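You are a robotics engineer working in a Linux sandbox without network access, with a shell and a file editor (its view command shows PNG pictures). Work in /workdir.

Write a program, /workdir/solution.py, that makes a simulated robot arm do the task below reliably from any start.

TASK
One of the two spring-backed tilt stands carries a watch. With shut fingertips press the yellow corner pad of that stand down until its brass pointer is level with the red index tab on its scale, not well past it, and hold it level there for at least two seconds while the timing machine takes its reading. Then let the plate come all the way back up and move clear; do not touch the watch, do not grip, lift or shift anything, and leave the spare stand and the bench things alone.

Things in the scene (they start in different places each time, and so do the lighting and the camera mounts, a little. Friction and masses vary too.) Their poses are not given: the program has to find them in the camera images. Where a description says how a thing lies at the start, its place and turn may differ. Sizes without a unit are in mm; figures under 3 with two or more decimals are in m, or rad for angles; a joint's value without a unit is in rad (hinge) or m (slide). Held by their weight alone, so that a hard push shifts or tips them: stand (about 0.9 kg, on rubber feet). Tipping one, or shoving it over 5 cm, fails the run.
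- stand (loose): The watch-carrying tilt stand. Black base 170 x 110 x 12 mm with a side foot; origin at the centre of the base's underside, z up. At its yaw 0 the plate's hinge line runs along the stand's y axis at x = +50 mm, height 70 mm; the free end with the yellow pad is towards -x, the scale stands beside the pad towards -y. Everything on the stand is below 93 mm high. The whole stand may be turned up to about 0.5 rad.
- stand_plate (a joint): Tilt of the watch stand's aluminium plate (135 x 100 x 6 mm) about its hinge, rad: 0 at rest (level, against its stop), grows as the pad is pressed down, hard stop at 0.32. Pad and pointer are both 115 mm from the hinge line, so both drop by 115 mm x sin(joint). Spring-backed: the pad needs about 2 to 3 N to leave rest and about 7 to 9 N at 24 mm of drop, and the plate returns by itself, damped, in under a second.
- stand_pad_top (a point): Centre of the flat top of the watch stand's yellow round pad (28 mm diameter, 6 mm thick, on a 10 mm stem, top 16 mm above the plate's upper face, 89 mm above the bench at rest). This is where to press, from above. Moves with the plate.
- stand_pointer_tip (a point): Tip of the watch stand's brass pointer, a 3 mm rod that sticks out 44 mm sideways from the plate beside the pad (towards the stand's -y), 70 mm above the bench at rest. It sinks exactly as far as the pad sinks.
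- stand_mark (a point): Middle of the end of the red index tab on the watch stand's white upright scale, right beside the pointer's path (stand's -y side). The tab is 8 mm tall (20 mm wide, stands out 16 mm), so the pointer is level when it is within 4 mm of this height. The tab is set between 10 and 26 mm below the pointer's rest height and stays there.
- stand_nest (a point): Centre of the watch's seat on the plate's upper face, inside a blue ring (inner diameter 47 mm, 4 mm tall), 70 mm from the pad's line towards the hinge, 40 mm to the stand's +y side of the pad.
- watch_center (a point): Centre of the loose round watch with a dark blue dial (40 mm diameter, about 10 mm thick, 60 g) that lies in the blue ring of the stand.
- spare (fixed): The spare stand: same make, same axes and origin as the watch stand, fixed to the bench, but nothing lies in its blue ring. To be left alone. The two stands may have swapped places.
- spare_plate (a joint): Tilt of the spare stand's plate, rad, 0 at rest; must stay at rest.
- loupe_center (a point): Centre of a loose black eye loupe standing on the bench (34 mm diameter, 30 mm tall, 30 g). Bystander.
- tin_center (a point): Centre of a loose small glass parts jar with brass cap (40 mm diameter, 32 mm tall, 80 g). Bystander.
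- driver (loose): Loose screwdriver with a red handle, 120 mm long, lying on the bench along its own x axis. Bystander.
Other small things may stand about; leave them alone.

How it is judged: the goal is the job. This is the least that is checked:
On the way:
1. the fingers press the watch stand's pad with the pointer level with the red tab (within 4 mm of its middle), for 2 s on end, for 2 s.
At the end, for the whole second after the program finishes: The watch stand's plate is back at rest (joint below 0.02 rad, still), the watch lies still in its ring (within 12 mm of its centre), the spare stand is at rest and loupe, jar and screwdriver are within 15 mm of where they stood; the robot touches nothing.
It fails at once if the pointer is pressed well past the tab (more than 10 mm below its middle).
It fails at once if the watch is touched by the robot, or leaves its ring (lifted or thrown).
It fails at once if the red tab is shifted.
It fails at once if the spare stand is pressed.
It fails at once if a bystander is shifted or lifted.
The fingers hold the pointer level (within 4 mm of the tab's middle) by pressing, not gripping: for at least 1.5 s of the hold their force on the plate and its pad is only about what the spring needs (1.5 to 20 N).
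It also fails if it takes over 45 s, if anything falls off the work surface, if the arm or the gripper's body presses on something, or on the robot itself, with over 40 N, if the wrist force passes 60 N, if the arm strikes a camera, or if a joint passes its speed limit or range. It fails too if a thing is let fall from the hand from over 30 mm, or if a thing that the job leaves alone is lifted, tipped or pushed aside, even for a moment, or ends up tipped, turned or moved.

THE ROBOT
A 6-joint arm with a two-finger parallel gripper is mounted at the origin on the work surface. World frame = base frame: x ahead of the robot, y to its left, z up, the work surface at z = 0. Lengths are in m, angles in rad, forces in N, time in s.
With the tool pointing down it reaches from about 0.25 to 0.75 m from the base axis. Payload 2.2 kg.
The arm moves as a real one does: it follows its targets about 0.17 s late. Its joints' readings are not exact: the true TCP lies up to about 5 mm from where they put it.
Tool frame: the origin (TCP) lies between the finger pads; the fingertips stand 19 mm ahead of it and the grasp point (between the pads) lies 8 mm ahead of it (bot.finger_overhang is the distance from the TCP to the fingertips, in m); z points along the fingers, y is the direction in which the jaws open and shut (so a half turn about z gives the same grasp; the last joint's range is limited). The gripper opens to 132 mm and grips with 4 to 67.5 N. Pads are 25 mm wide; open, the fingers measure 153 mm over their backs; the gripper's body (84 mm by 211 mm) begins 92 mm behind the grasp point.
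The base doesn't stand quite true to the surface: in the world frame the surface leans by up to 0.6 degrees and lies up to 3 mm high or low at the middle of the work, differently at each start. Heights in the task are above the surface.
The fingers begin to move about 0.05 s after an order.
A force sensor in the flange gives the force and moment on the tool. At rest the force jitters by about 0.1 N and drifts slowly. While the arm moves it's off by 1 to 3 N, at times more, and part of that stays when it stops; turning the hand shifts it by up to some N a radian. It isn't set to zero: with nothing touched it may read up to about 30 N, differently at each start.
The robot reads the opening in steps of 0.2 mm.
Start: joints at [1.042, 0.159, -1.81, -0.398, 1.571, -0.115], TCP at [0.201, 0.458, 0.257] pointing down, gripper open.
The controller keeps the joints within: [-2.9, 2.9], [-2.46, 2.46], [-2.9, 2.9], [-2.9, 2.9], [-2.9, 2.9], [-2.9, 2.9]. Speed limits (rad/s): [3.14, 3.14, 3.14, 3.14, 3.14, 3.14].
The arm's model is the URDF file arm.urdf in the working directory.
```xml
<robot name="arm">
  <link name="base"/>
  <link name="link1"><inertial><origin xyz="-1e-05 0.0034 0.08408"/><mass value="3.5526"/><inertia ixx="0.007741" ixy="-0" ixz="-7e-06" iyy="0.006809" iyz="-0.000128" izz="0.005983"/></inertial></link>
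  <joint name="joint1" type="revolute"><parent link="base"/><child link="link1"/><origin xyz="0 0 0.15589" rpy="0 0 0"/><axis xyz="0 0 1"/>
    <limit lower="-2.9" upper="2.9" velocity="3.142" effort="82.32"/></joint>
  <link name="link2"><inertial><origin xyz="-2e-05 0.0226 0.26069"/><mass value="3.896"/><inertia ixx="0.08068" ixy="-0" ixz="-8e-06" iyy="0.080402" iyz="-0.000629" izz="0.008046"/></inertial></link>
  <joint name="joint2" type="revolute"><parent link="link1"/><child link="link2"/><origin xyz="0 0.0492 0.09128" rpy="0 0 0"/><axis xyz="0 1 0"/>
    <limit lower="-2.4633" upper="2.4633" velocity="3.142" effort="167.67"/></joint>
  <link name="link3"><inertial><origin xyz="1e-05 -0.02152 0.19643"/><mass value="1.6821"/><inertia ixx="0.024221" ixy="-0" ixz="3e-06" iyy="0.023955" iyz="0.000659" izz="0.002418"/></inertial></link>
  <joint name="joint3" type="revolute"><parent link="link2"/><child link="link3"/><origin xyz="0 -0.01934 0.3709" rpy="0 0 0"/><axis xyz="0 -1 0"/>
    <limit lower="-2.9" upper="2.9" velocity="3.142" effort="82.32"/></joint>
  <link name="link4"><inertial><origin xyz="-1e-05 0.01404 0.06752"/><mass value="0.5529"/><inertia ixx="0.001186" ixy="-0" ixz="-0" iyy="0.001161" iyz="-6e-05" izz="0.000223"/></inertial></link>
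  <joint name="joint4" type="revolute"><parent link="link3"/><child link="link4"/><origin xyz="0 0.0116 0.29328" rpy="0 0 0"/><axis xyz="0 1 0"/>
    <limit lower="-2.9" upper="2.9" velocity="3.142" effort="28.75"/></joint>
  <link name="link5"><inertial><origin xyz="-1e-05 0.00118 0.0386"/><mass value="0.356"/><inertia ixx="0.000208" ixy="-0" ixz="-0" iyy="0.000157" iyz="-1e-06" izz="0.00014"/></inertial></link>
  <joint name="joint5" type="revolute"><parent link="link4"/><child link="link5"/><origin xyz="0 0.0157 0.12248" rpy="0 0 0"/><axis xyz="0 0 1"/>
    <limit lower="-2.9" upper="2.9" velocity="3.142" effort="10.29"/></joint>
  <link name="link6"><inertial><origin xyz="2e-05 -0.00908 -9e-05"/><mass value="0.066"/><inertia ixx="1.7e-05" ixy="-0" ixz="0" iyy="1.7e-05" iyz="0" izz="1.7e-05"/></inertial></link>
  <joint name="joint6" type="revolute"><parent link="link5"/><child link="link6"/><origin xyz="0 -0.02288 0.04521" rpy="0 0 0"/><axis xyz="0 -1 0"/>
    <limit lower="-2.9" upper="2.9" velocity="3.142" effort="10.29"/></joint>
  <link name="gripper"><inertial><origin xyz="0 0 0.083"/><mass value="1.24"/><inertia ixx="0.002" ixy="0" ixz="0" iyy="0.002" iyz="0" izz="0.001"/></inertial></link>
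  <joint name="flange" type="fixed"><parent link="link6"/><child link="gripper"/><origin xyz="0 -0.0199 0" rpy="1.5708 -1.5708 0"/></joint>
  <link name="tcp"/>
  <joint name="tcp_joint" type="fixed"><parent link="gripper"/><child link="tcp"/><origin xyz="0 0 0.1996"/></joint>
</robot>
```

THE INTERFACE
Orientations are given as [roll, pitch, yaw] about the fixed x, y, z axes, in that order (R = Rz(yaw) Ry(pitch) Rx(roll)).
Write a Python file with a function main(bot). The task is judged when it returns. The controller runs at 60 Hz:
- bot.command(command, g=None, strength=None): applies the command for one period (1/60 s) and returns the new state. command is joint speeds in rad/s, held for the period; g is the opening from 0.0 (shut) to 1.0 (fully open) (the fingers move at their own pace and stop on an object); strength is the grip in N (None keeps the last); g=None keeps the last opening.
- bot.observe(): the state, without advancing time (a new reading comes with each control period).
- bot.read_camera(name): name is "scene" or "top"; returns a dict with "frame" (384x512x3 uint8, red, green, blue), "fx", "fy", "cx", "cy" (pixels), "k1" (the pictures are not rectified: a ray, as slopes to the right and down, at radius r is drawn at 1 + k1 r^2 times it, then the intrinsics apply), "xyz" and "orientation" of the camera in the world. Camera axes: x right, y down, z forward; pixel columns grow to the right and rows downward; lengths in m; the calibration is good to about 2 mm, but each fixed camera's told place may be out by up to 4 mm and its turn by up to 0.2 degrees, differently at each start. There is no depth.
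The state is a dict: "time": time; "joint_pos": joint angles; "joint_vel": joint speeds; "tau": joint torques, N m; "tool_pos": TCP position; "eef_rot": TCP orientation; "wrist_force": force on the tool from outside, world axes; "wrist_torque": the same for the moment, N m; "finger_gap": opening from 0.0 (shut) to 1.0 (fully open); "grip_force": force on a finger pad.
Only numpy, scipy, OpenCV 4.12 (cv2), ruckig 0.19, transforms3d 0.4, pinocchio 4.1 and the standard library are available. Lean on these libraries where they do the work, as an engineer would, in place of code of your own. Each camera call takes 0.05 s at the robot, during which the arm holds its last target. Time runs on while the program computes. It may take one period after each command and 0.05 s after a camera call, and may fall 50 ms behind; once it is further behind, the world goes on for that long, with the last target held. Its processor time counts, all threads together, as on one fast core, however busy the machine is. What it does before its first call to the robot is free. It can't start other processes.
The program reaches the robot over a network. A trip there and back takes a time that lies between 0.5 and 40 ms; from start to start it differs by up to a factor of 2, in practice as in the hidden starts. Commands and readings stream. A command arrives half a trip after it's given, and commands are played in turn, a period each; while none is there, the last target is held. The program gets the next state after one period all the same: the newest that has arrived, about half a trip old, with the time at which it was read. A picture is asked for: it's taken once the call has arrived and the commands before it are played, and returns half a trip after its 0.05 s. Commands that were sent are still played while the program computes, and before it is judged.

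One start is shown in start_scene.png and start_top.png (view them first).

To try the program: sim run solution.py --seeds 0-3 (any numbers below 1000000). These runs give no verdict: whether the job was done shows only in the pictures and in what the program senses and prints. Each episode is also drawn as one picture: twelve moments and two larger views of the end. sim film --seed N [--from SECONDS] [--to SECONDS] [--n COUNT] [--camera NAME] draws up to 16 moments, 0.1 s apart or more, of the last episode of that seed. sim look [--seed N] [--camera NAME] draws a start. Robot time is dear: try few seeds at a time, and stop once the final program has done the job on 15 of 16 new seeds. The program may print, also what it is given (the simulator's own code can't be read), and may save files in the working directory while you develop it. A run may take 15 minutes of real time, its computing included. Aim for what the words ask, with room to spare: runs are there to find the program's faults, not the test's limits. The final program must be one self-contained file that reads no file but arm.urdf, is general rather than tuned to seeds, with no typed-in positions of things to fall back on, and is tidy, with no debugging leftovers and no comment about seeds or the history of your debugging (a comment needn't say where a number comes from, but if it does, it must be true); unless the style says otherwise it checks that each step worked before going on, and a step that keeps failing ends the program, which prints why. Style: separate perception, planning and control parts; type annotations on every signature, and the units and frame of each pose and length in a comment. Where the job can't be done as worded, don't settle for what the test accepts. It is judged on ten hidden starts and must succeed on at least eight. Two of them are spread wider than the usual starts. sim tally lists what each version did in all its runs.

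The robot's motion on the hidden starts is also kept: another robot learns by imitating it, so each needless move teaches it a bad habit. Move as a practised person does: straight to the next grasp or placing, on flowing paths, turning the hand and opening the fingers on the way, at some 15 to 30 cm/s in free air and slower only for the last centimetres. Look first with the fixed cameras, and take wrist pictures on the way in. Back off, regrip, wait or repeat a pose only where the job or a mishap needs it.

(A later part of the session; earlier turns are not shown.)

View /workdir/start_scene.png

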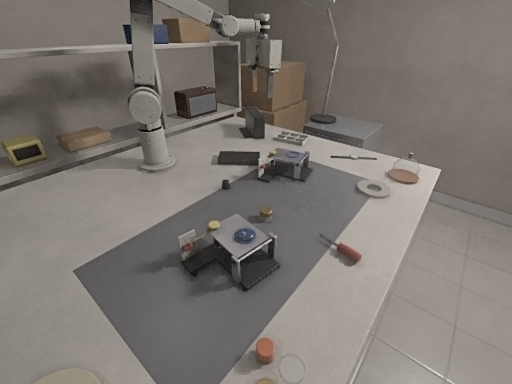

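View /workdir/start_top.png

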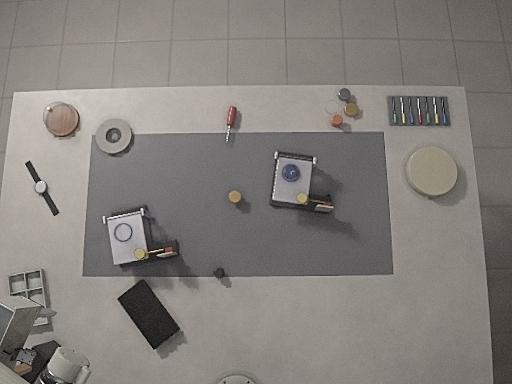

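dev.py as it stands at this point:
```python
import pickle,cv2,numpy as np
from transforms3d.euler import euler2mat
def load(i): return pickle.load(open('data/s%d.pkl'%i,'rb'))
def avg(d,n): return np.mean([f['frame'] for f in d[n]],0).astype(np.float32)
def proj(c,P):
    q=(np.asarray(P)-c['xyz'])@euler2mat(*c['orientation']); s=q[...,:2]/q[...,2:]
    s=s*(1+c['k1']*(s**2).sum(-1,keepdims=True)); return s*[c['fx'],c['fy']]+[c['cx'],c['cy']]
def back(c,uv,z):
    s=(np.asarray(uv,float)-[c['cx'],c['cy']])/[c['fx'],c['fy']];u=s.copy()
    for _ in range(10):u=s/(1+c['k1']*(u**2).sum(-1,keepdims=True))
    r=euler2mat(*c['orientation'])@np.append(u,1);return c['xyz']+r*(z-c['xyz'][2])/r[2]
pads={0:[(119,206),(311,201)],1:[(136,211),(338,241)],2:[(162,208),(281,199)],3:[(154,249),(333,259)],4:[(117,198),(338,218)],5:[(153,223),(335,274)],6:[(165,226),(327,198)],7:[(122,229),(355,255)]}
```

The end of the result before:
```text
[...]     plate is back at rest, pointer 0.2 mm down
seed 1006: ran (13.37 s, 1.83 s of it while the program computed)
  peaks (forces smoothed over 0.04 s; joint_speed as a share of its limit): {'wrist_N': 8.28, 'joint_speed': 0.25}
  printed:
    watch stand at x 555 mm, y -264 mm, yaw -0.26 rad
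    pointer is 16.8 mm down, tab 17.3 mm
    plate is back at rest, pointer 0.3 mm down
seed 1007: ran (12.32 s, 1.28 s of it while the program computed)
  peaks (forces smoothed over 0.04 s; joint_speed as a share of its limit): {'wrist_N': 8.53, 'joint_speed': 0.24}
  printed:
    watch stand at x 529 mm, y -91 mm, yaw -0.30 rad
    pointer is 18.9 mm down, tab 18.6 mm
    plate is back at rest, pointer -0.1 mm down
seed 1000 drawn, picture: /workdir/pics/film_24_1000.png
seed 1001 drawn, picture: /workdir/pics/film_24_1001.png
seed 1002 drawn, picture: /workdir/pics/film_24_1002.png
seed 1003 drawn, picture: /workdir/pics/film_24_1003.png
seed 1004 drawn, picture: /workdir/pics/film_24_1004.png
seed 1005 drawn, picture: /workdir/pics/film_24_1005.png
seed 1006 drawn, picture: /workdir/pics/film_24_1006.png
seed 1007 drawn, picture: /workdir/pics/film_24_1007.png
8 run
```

```bash
cd /workdir; sim run solution.py --seeds 1008-1015 | tee /tmp/b.txt | grep -v drawn
cat > chk.py <<'E'
import re,subprocess,sys,cv2,numpy as np
from dev import *
from concurrent.futures import ThreadPoolExecutor
txt=open(sys.argv[1]).read();c=load(6)['scene'][0]
R=re.findall(r'seed (\d+): ran \(([\d.]+) s.*?x (\d+) mm, y (-?\d+) mm',txt,re.S)
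T=[]
for s,t,x,y in R:
    o=subprocess.run(['sim','film','--seed',s,'--from','%.1f'%(float(t)-4.2),'--to','%.1f'%(float(t)-.1),'--n','2'],capture_output=True,text=True).stdout
    im=cv2.imread(o.split()[-1]);a,b=im[:450,:600],im[:450,600:1200]
    u=proj(c,np.array([float(x)-65,float(y)-100,50])/1e3)*600/512;f=b.astype(np.float32);red=cv2.GaussianBlur(f[...,2]-1.5*f[...,1]+.5*f[...,0],(0,0),1.5)
    Y,X=np.mgrid[:450,:600];red[np.hypot(X-u[0],Y-u[1])>38]=-99;v,u=np.unravel_index(red.argmax(),red.shape);w=(80 if float(y)>0 else 116)
    M=np.array([[440/w,0,90-440/w*u],[0,440/w,230-440/w*v]]);p=np.hstack([cv2.warpAffine(cv2.convertScaleAbs(i,alpha=1.3),M,(440,400),flags=cv2.INTER_CUBIC) for i in(a,b)])
    cv2.putText(p,s,(5,25),0,.9,(0,200,0),2);T.append(p)
cv2.imwrite(sys.argv[2],np.vstack([np.hstack(T[i:i+2]) for i in range(0,8,2)]))
E
python chk.py /tmp/a.txt /tmp/a.png; python chk.py /tmp/b.txt /tmp/b.png
```

View /tmp/a.png

View /tmp/b.png

```text
seed 1008: ran (14.4 s, 2.51 s of it while the program computed)
  peaks (forces smoothed over 0.04 s; joint_speed as a share of its limit): {'wrist_N': 8.95, 'joint_speed': 0.24}
  printed:
    watch stand at x 566 mm, y -216 mm, yaw 0.48 rad
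    pointer is 23.3 mm down, tab 23.0 mm
    plate is back at rest, pointer 0.2 mm down
seed 1009: ran (11.17 s, 0.83 s of it while the program computed)
  peaks (forces smoothed over 0.04 s; joint_speed as a share of its limit): {'wrist_N': 8.89, 'joint_speed': 0.25}
  printed:
    watch stand at x 611 mm, y 258 mm, yaw -0.21 rad
    pointer is 15.8 mm down, tab 16.3 mm
    plate is back at rest, pointer 0.0 mm down
seed 1010: ran (14.6 s, 2.28 s of it while the program computed)
  peaks (forces smoothed over 0.04 s; joint_speed as a share of its limit): {'wrist_N': 9.67, 'joint_speed': 0.25}
  printed:
    watch stand at x 546 mm, y -270 mm, yaw 0.48 rad
    pointer is 26.0 mm down, tab 25.7 mm
    plate is back at rest, pointer -0.2 mm down
seed 1011: ran (13.24 s, 1.58 s of it while the program computed)
  peaks (forces smoothed over 0.04 s; joint_speed as a share of its limit): {'wrist_N': 9.0, 'joint_speed': 0.28}
  printed:
    watch stand at x 478 mm, y -266 mm, yaw -0.42 rad
    pointer is 20.8 mm down, tab 20.6 mm
    plate is back at rest, pointer 0.3 mm down
seed 1012: ran (10.89 s, 0.57 s of it while the program computed)
  peaks (forces smoothed over 0.04 s; joint_speed as a share of its limit): {'wrist_N': 8.52, 'joint_speed': 0.2}
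  printed:
    watch stand at x 463 mm, y 305 mm, yaw 0.36 rad
    pointer is 20.6 mm down, tab 19.8 mm
    plate is back at rest, pointer 0.3 mm down
seed 1013: ran (15.55 s, 0.64 s of it while the program computed)
  peaks (forces smoothed over 0.04 s; joint_speed as a share of its limit): {'wrist_N': 10.56, 'joint_speed': 0.21}
  printed:
    watch stand at x 519 mm, y 128 mm, yaw -0.05 rad
    pointer is 26.9 mm down, tab 22.7 mm
    pointer is 18.6 mm down, tab 22.7 mm
    pointer is 22.1 mm down, tab 22.7 mm
    plate is back at rest, pointer 0.7 mm down
seed 1014: ran (13.38 s, 2.08 s of it while the program computed)
  peaks (forces smoothed over 0.04 s; joint_speed as a share of its limit): {'wrist_N': 7.75, 'joint_speed': 0.24}
  printed:
    watch stand at x 543 mm, y -158 mm, yaw 0.49 rad
    pointer is 17.7 mm down, tab 16.9 mm
    plate is back at rest, pointer -0.3 mm down
seed 1015: ran (12.94 s, 1.27 s of it while the program computed)
  peaks (forces smoothed over 0.04 s; joint_speed as a share of its limit): {'wrist_N': 9.1, 'joint_speed': 0.22}
  printed:
    watch stand at x 639 mm, y -167 mm, yaw -0.41 rad
    pointer is 21.9 mm down, tab 21.8 mm
    plate is back at rest, pointer -0.0 mm down
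8 run
```

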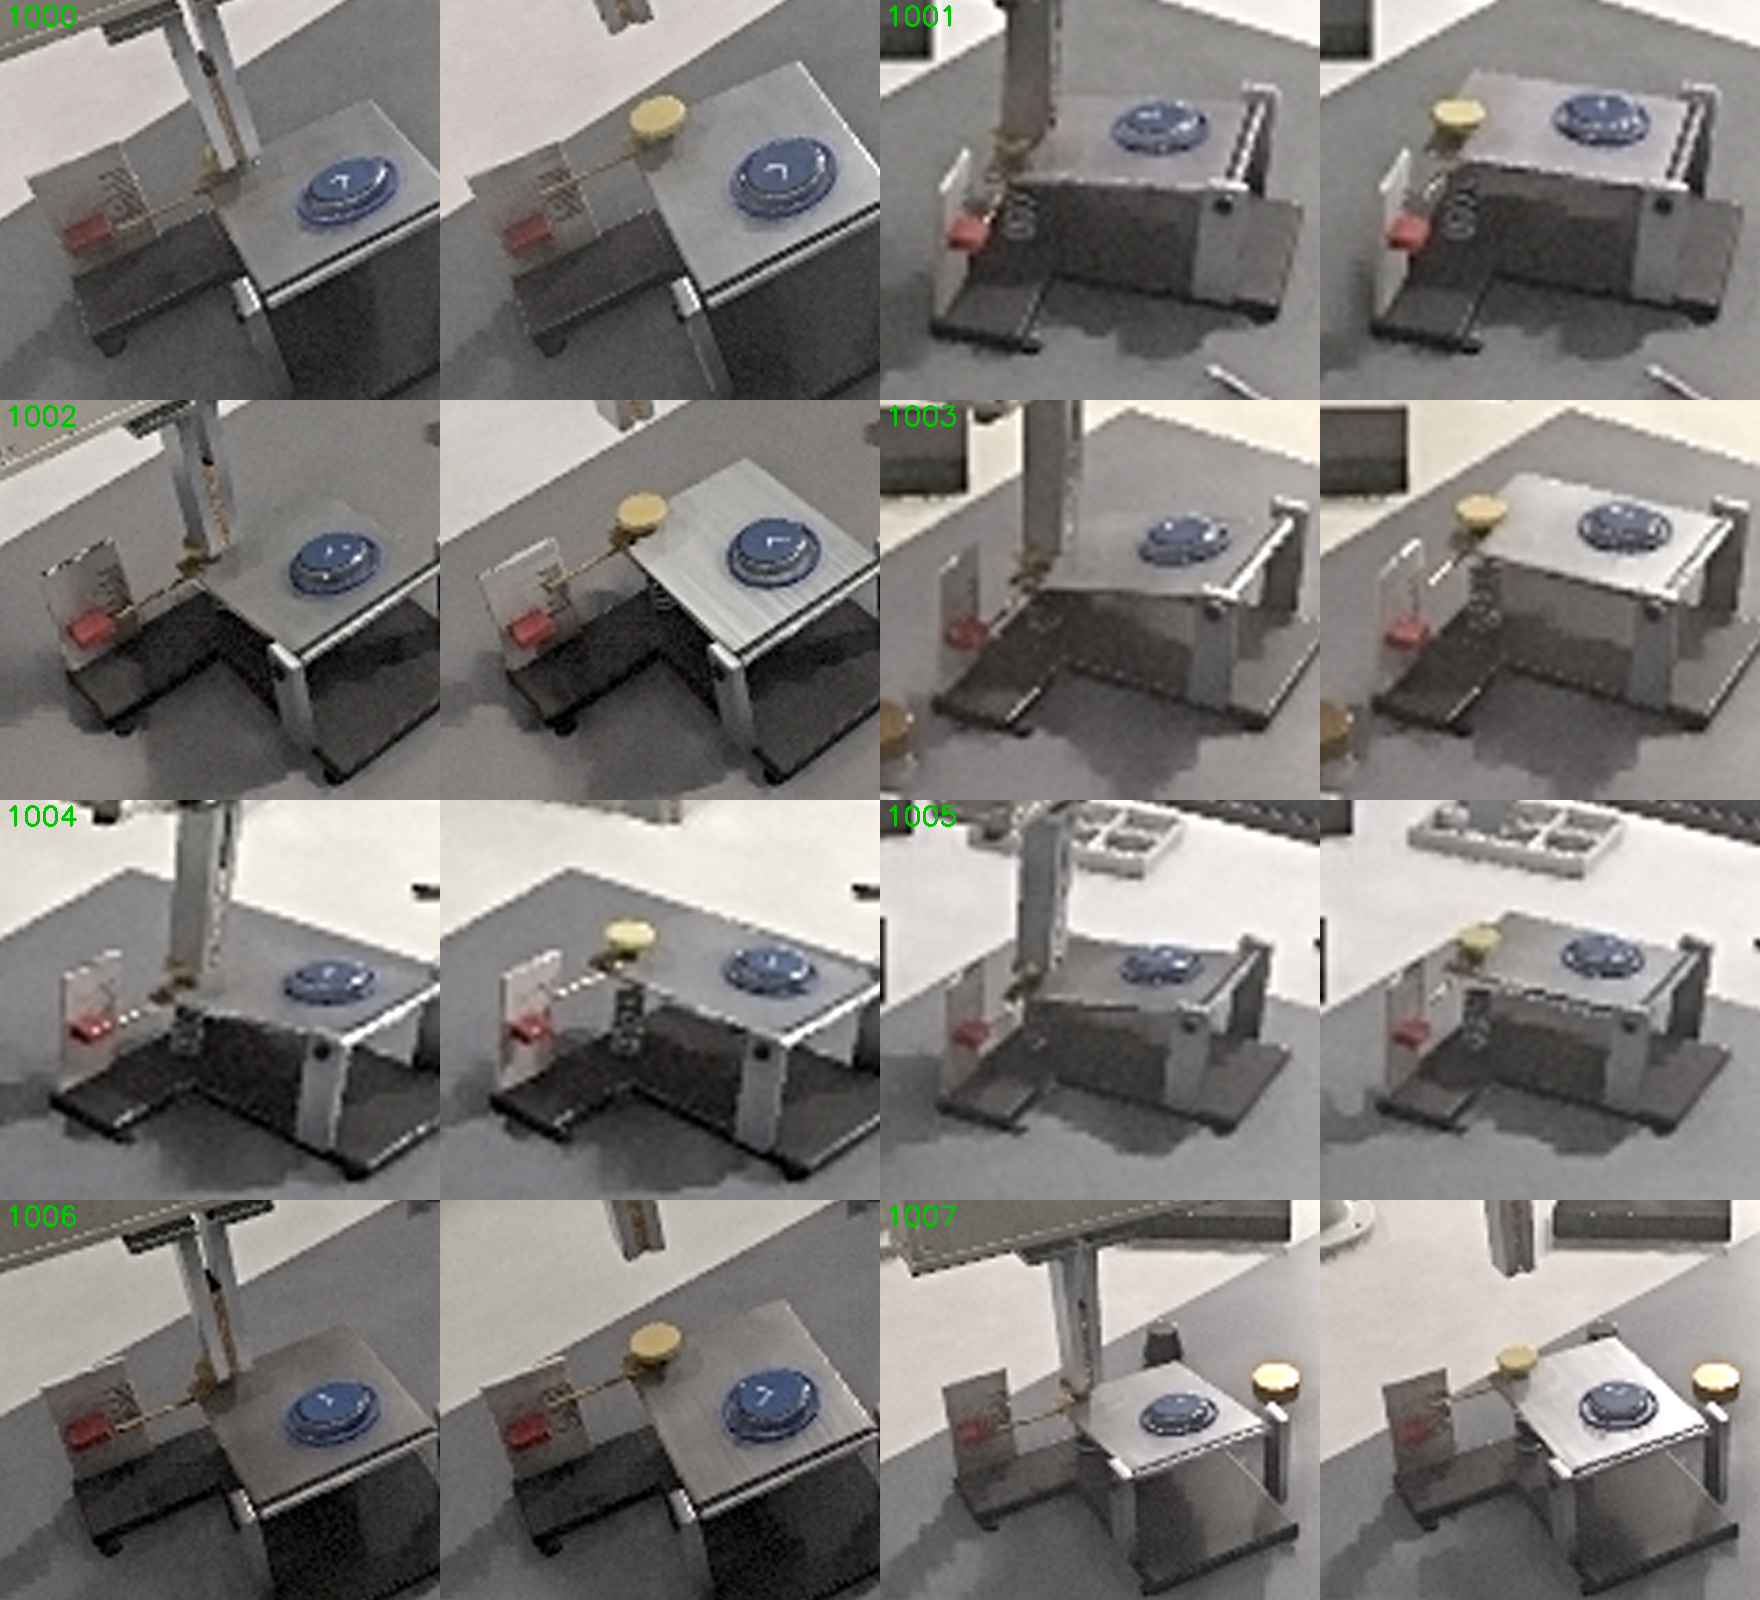

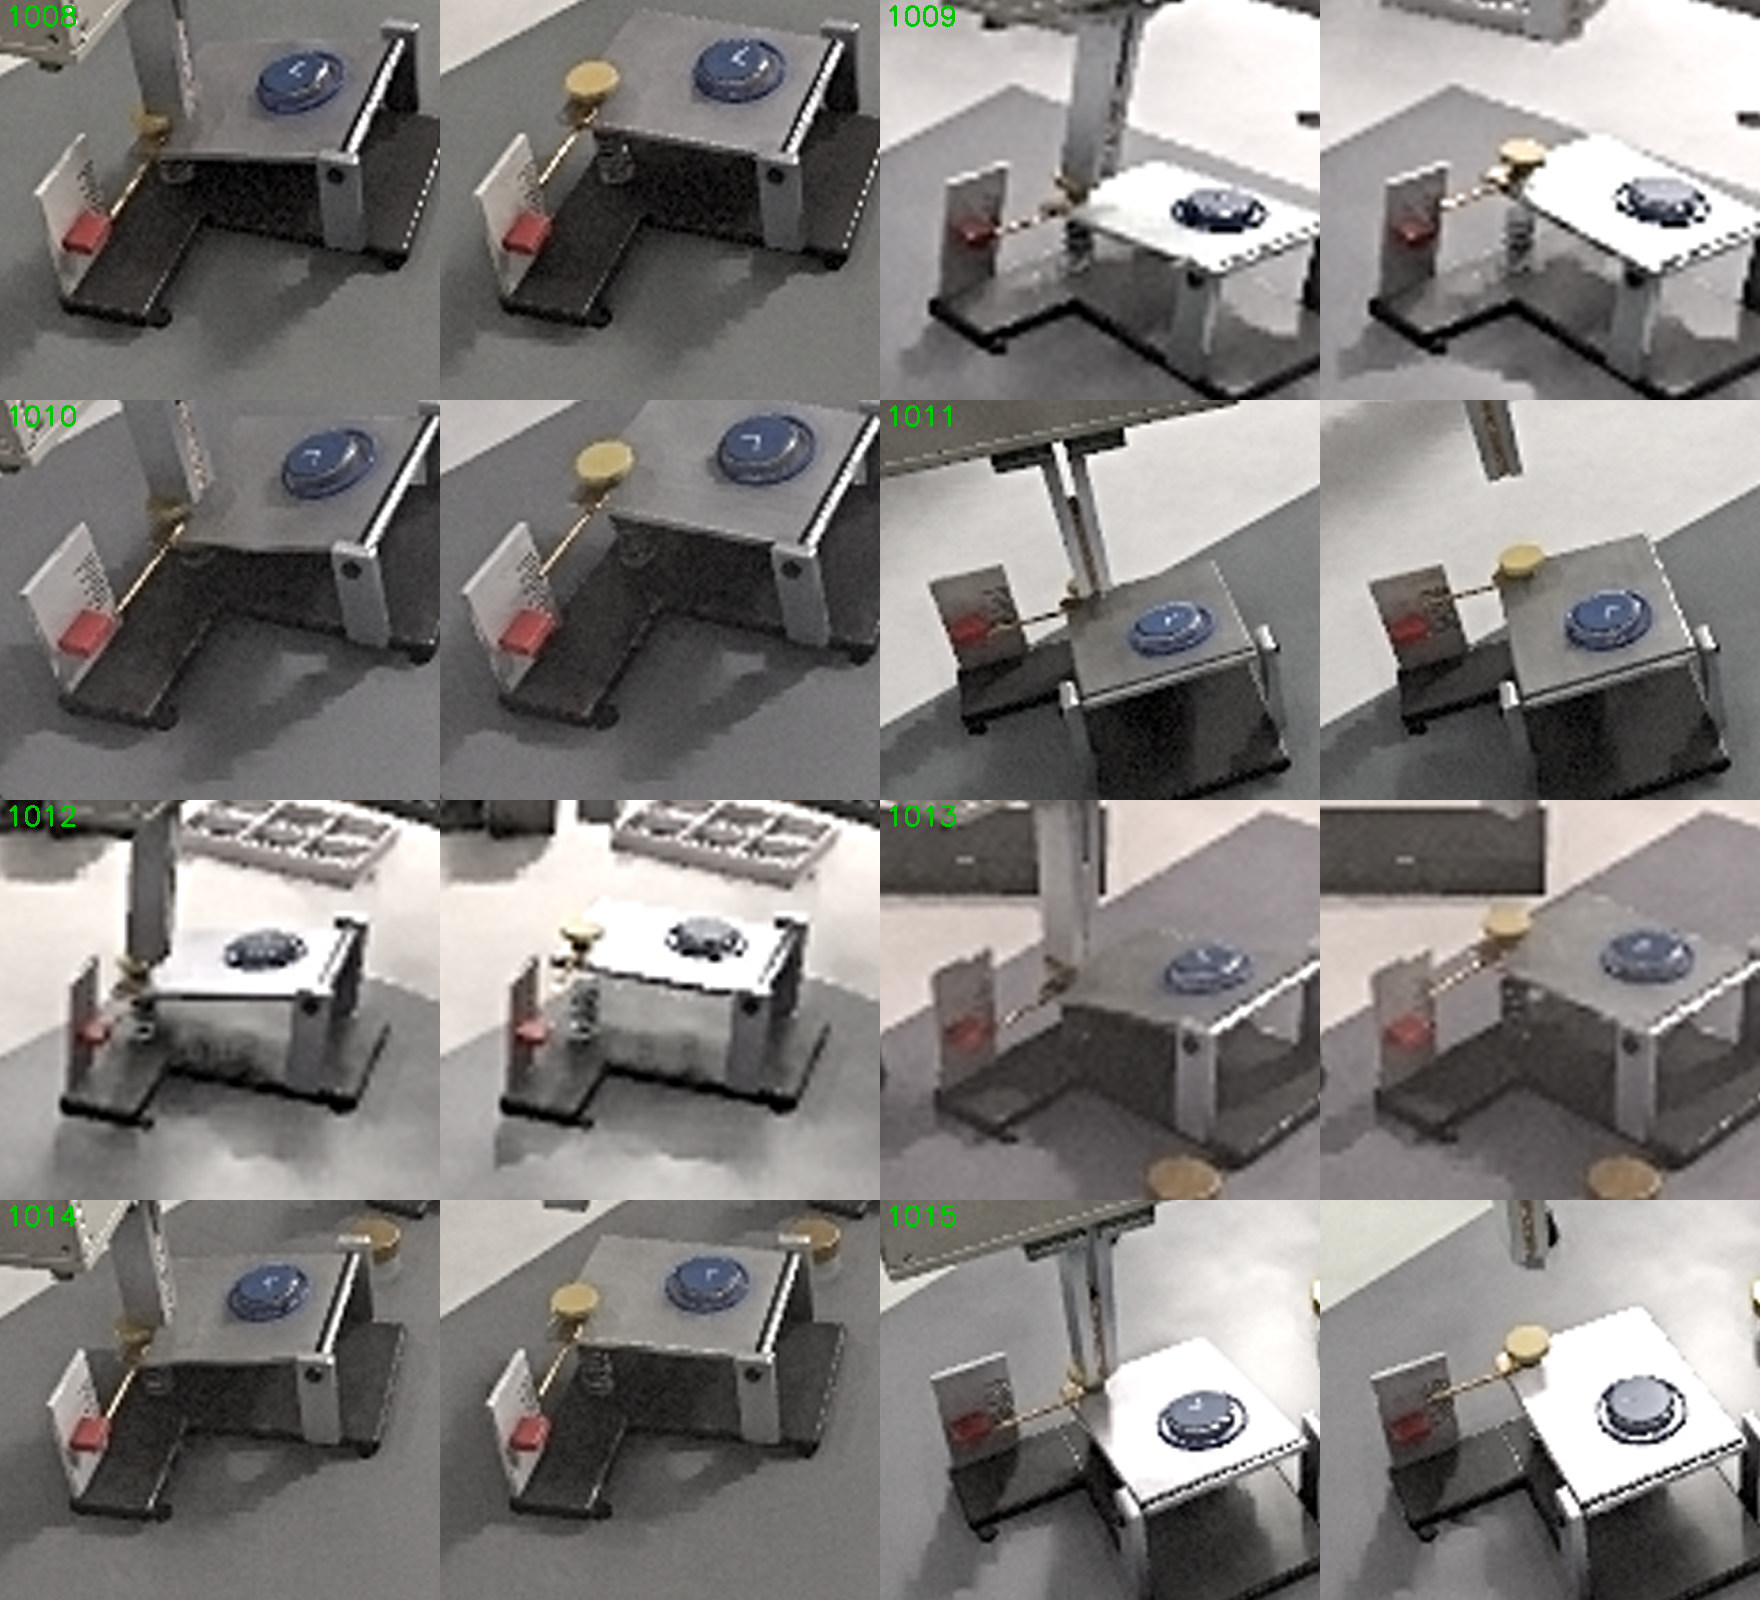

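```bash
cd /workdir; python - <<'E'
import cv2,glob,numpy as np
T=[]
for s in range(1000,1016):
    im=cv2.imread(glob.glob('pics/film_*_%d.png'%s)[0]);a,b=im[:225,:300],im[450:675,900:1200]
    a,b=[cv2.cvtColor(x,cv2.COLOR_BGR2GRAY) for x in(a,b)]
    T.append(cv2.resize(np.dstack([a,a,b])[55:200,40:270],(460,290),interpolation=cv2.INTER_CUBIC))
cv2.imwrite('/tmp/z.png',np.vstack([np.hstack(T[i:i+4]) for i in range(0,16,4)]))
E
mkdir -p dev; mv chk.py coarse.py cues.py det.py dev.py fit.py ft.py geo.py grab.py hold.py kin.py land.py off.py stress.py t.py tr.py wrap.txt data dev/; rm -rf __pycache__; ls; sim tally
```

View /tmp/z.png

```text
arm.urdf
dev
pics
solution.py
start_scene.png
start_top.png
version 1, grab.py: 8 runs, on seeds 0-7; peak wrist force 0 N, highest fall 0 mm, largest shift of a thing to be left alone 0 mm
version 2, t.py: 2 runs, on seeds 1-2; peak wrist force 0 N, highest fall 0 mm, largest shift of a thing to be left alone 0 mm
version 3, t.py: 2 runs, on seeds 1-2; peak wrist force 10 N, highest fall 0 mm, largest shift of a thing to be left alone 0 mm
version 4, t.py: 4 runs, on seeds 10-13; peak wrist force 10 N, highest fall 0 mm, largest shift of a thing to be left alone 0 mm
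version 5, solution.py as it stands: 16 runs, on seeds 1000-1015; peak wrist force 11 N, highest fall 0 mm, largest shift of a thing to be left alone 0 mm
```

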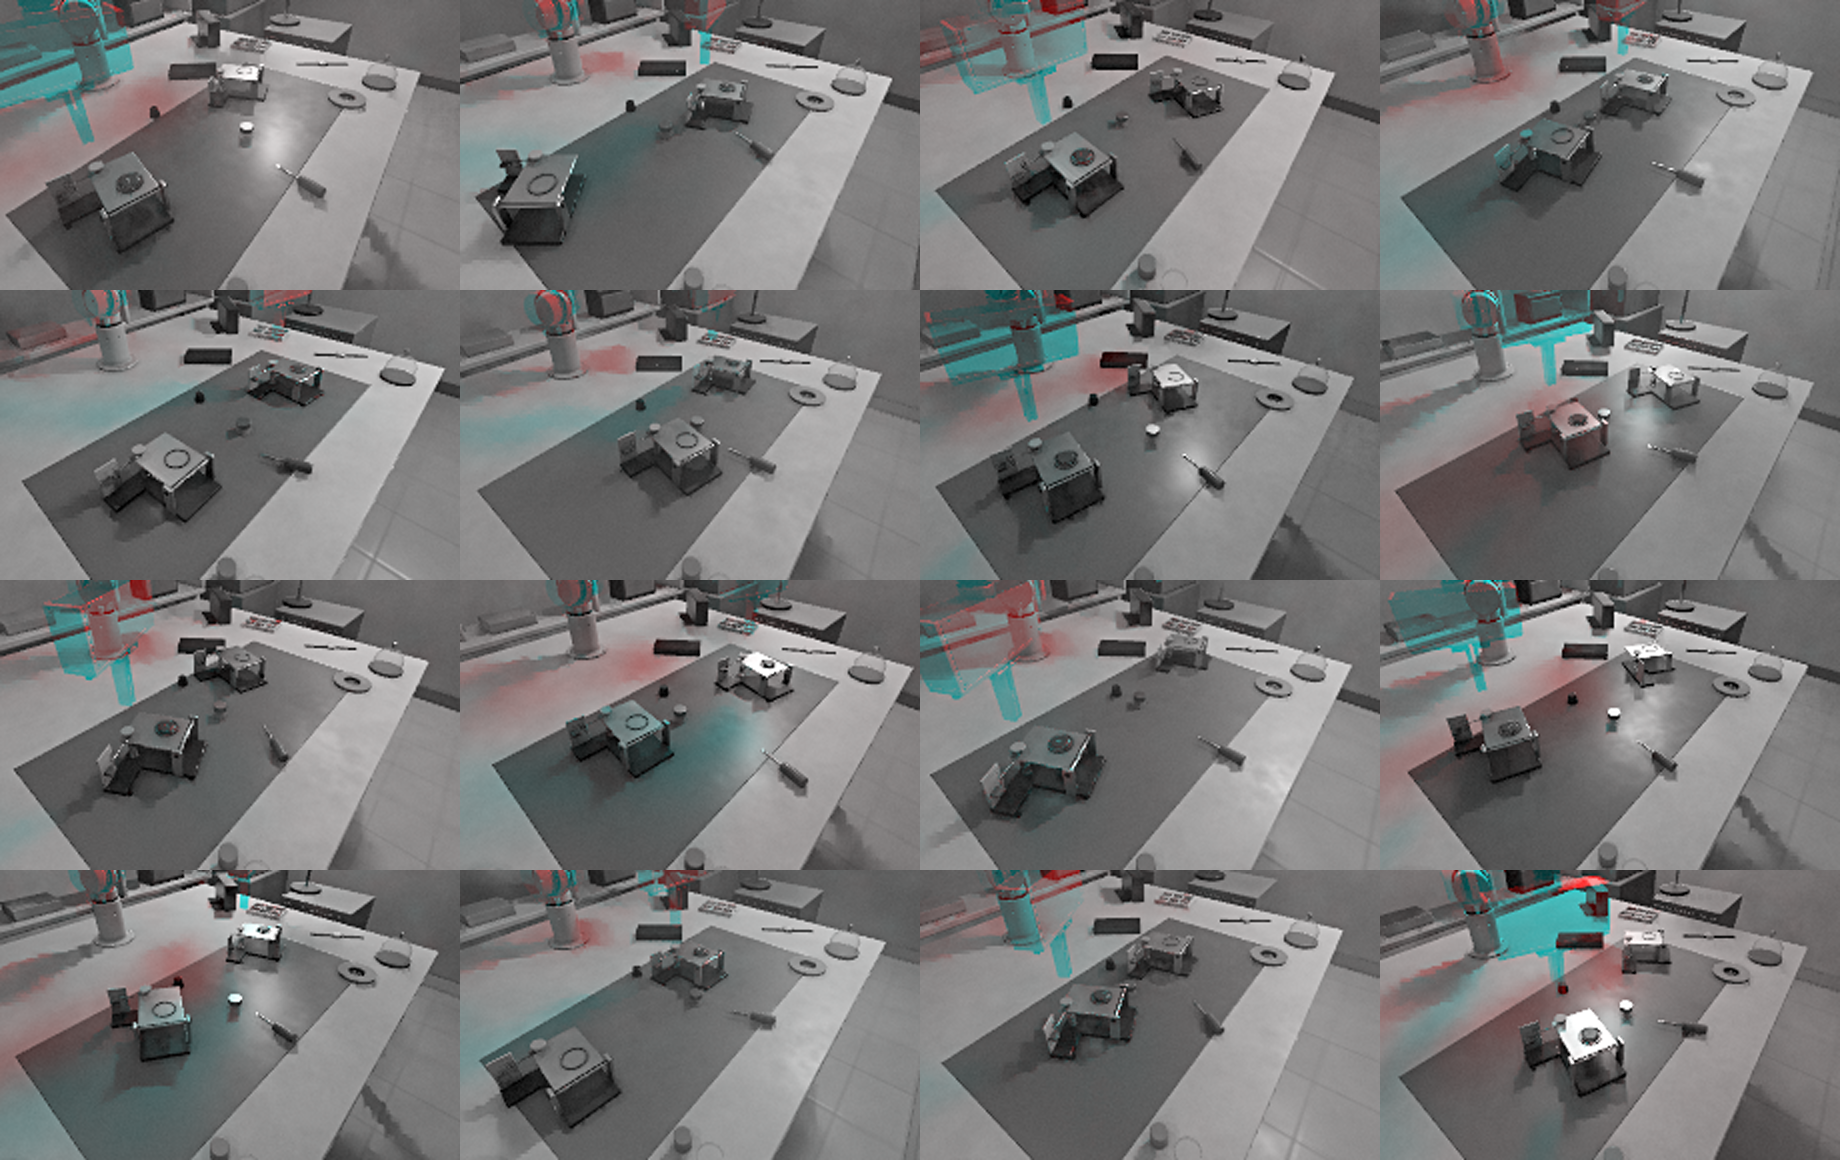

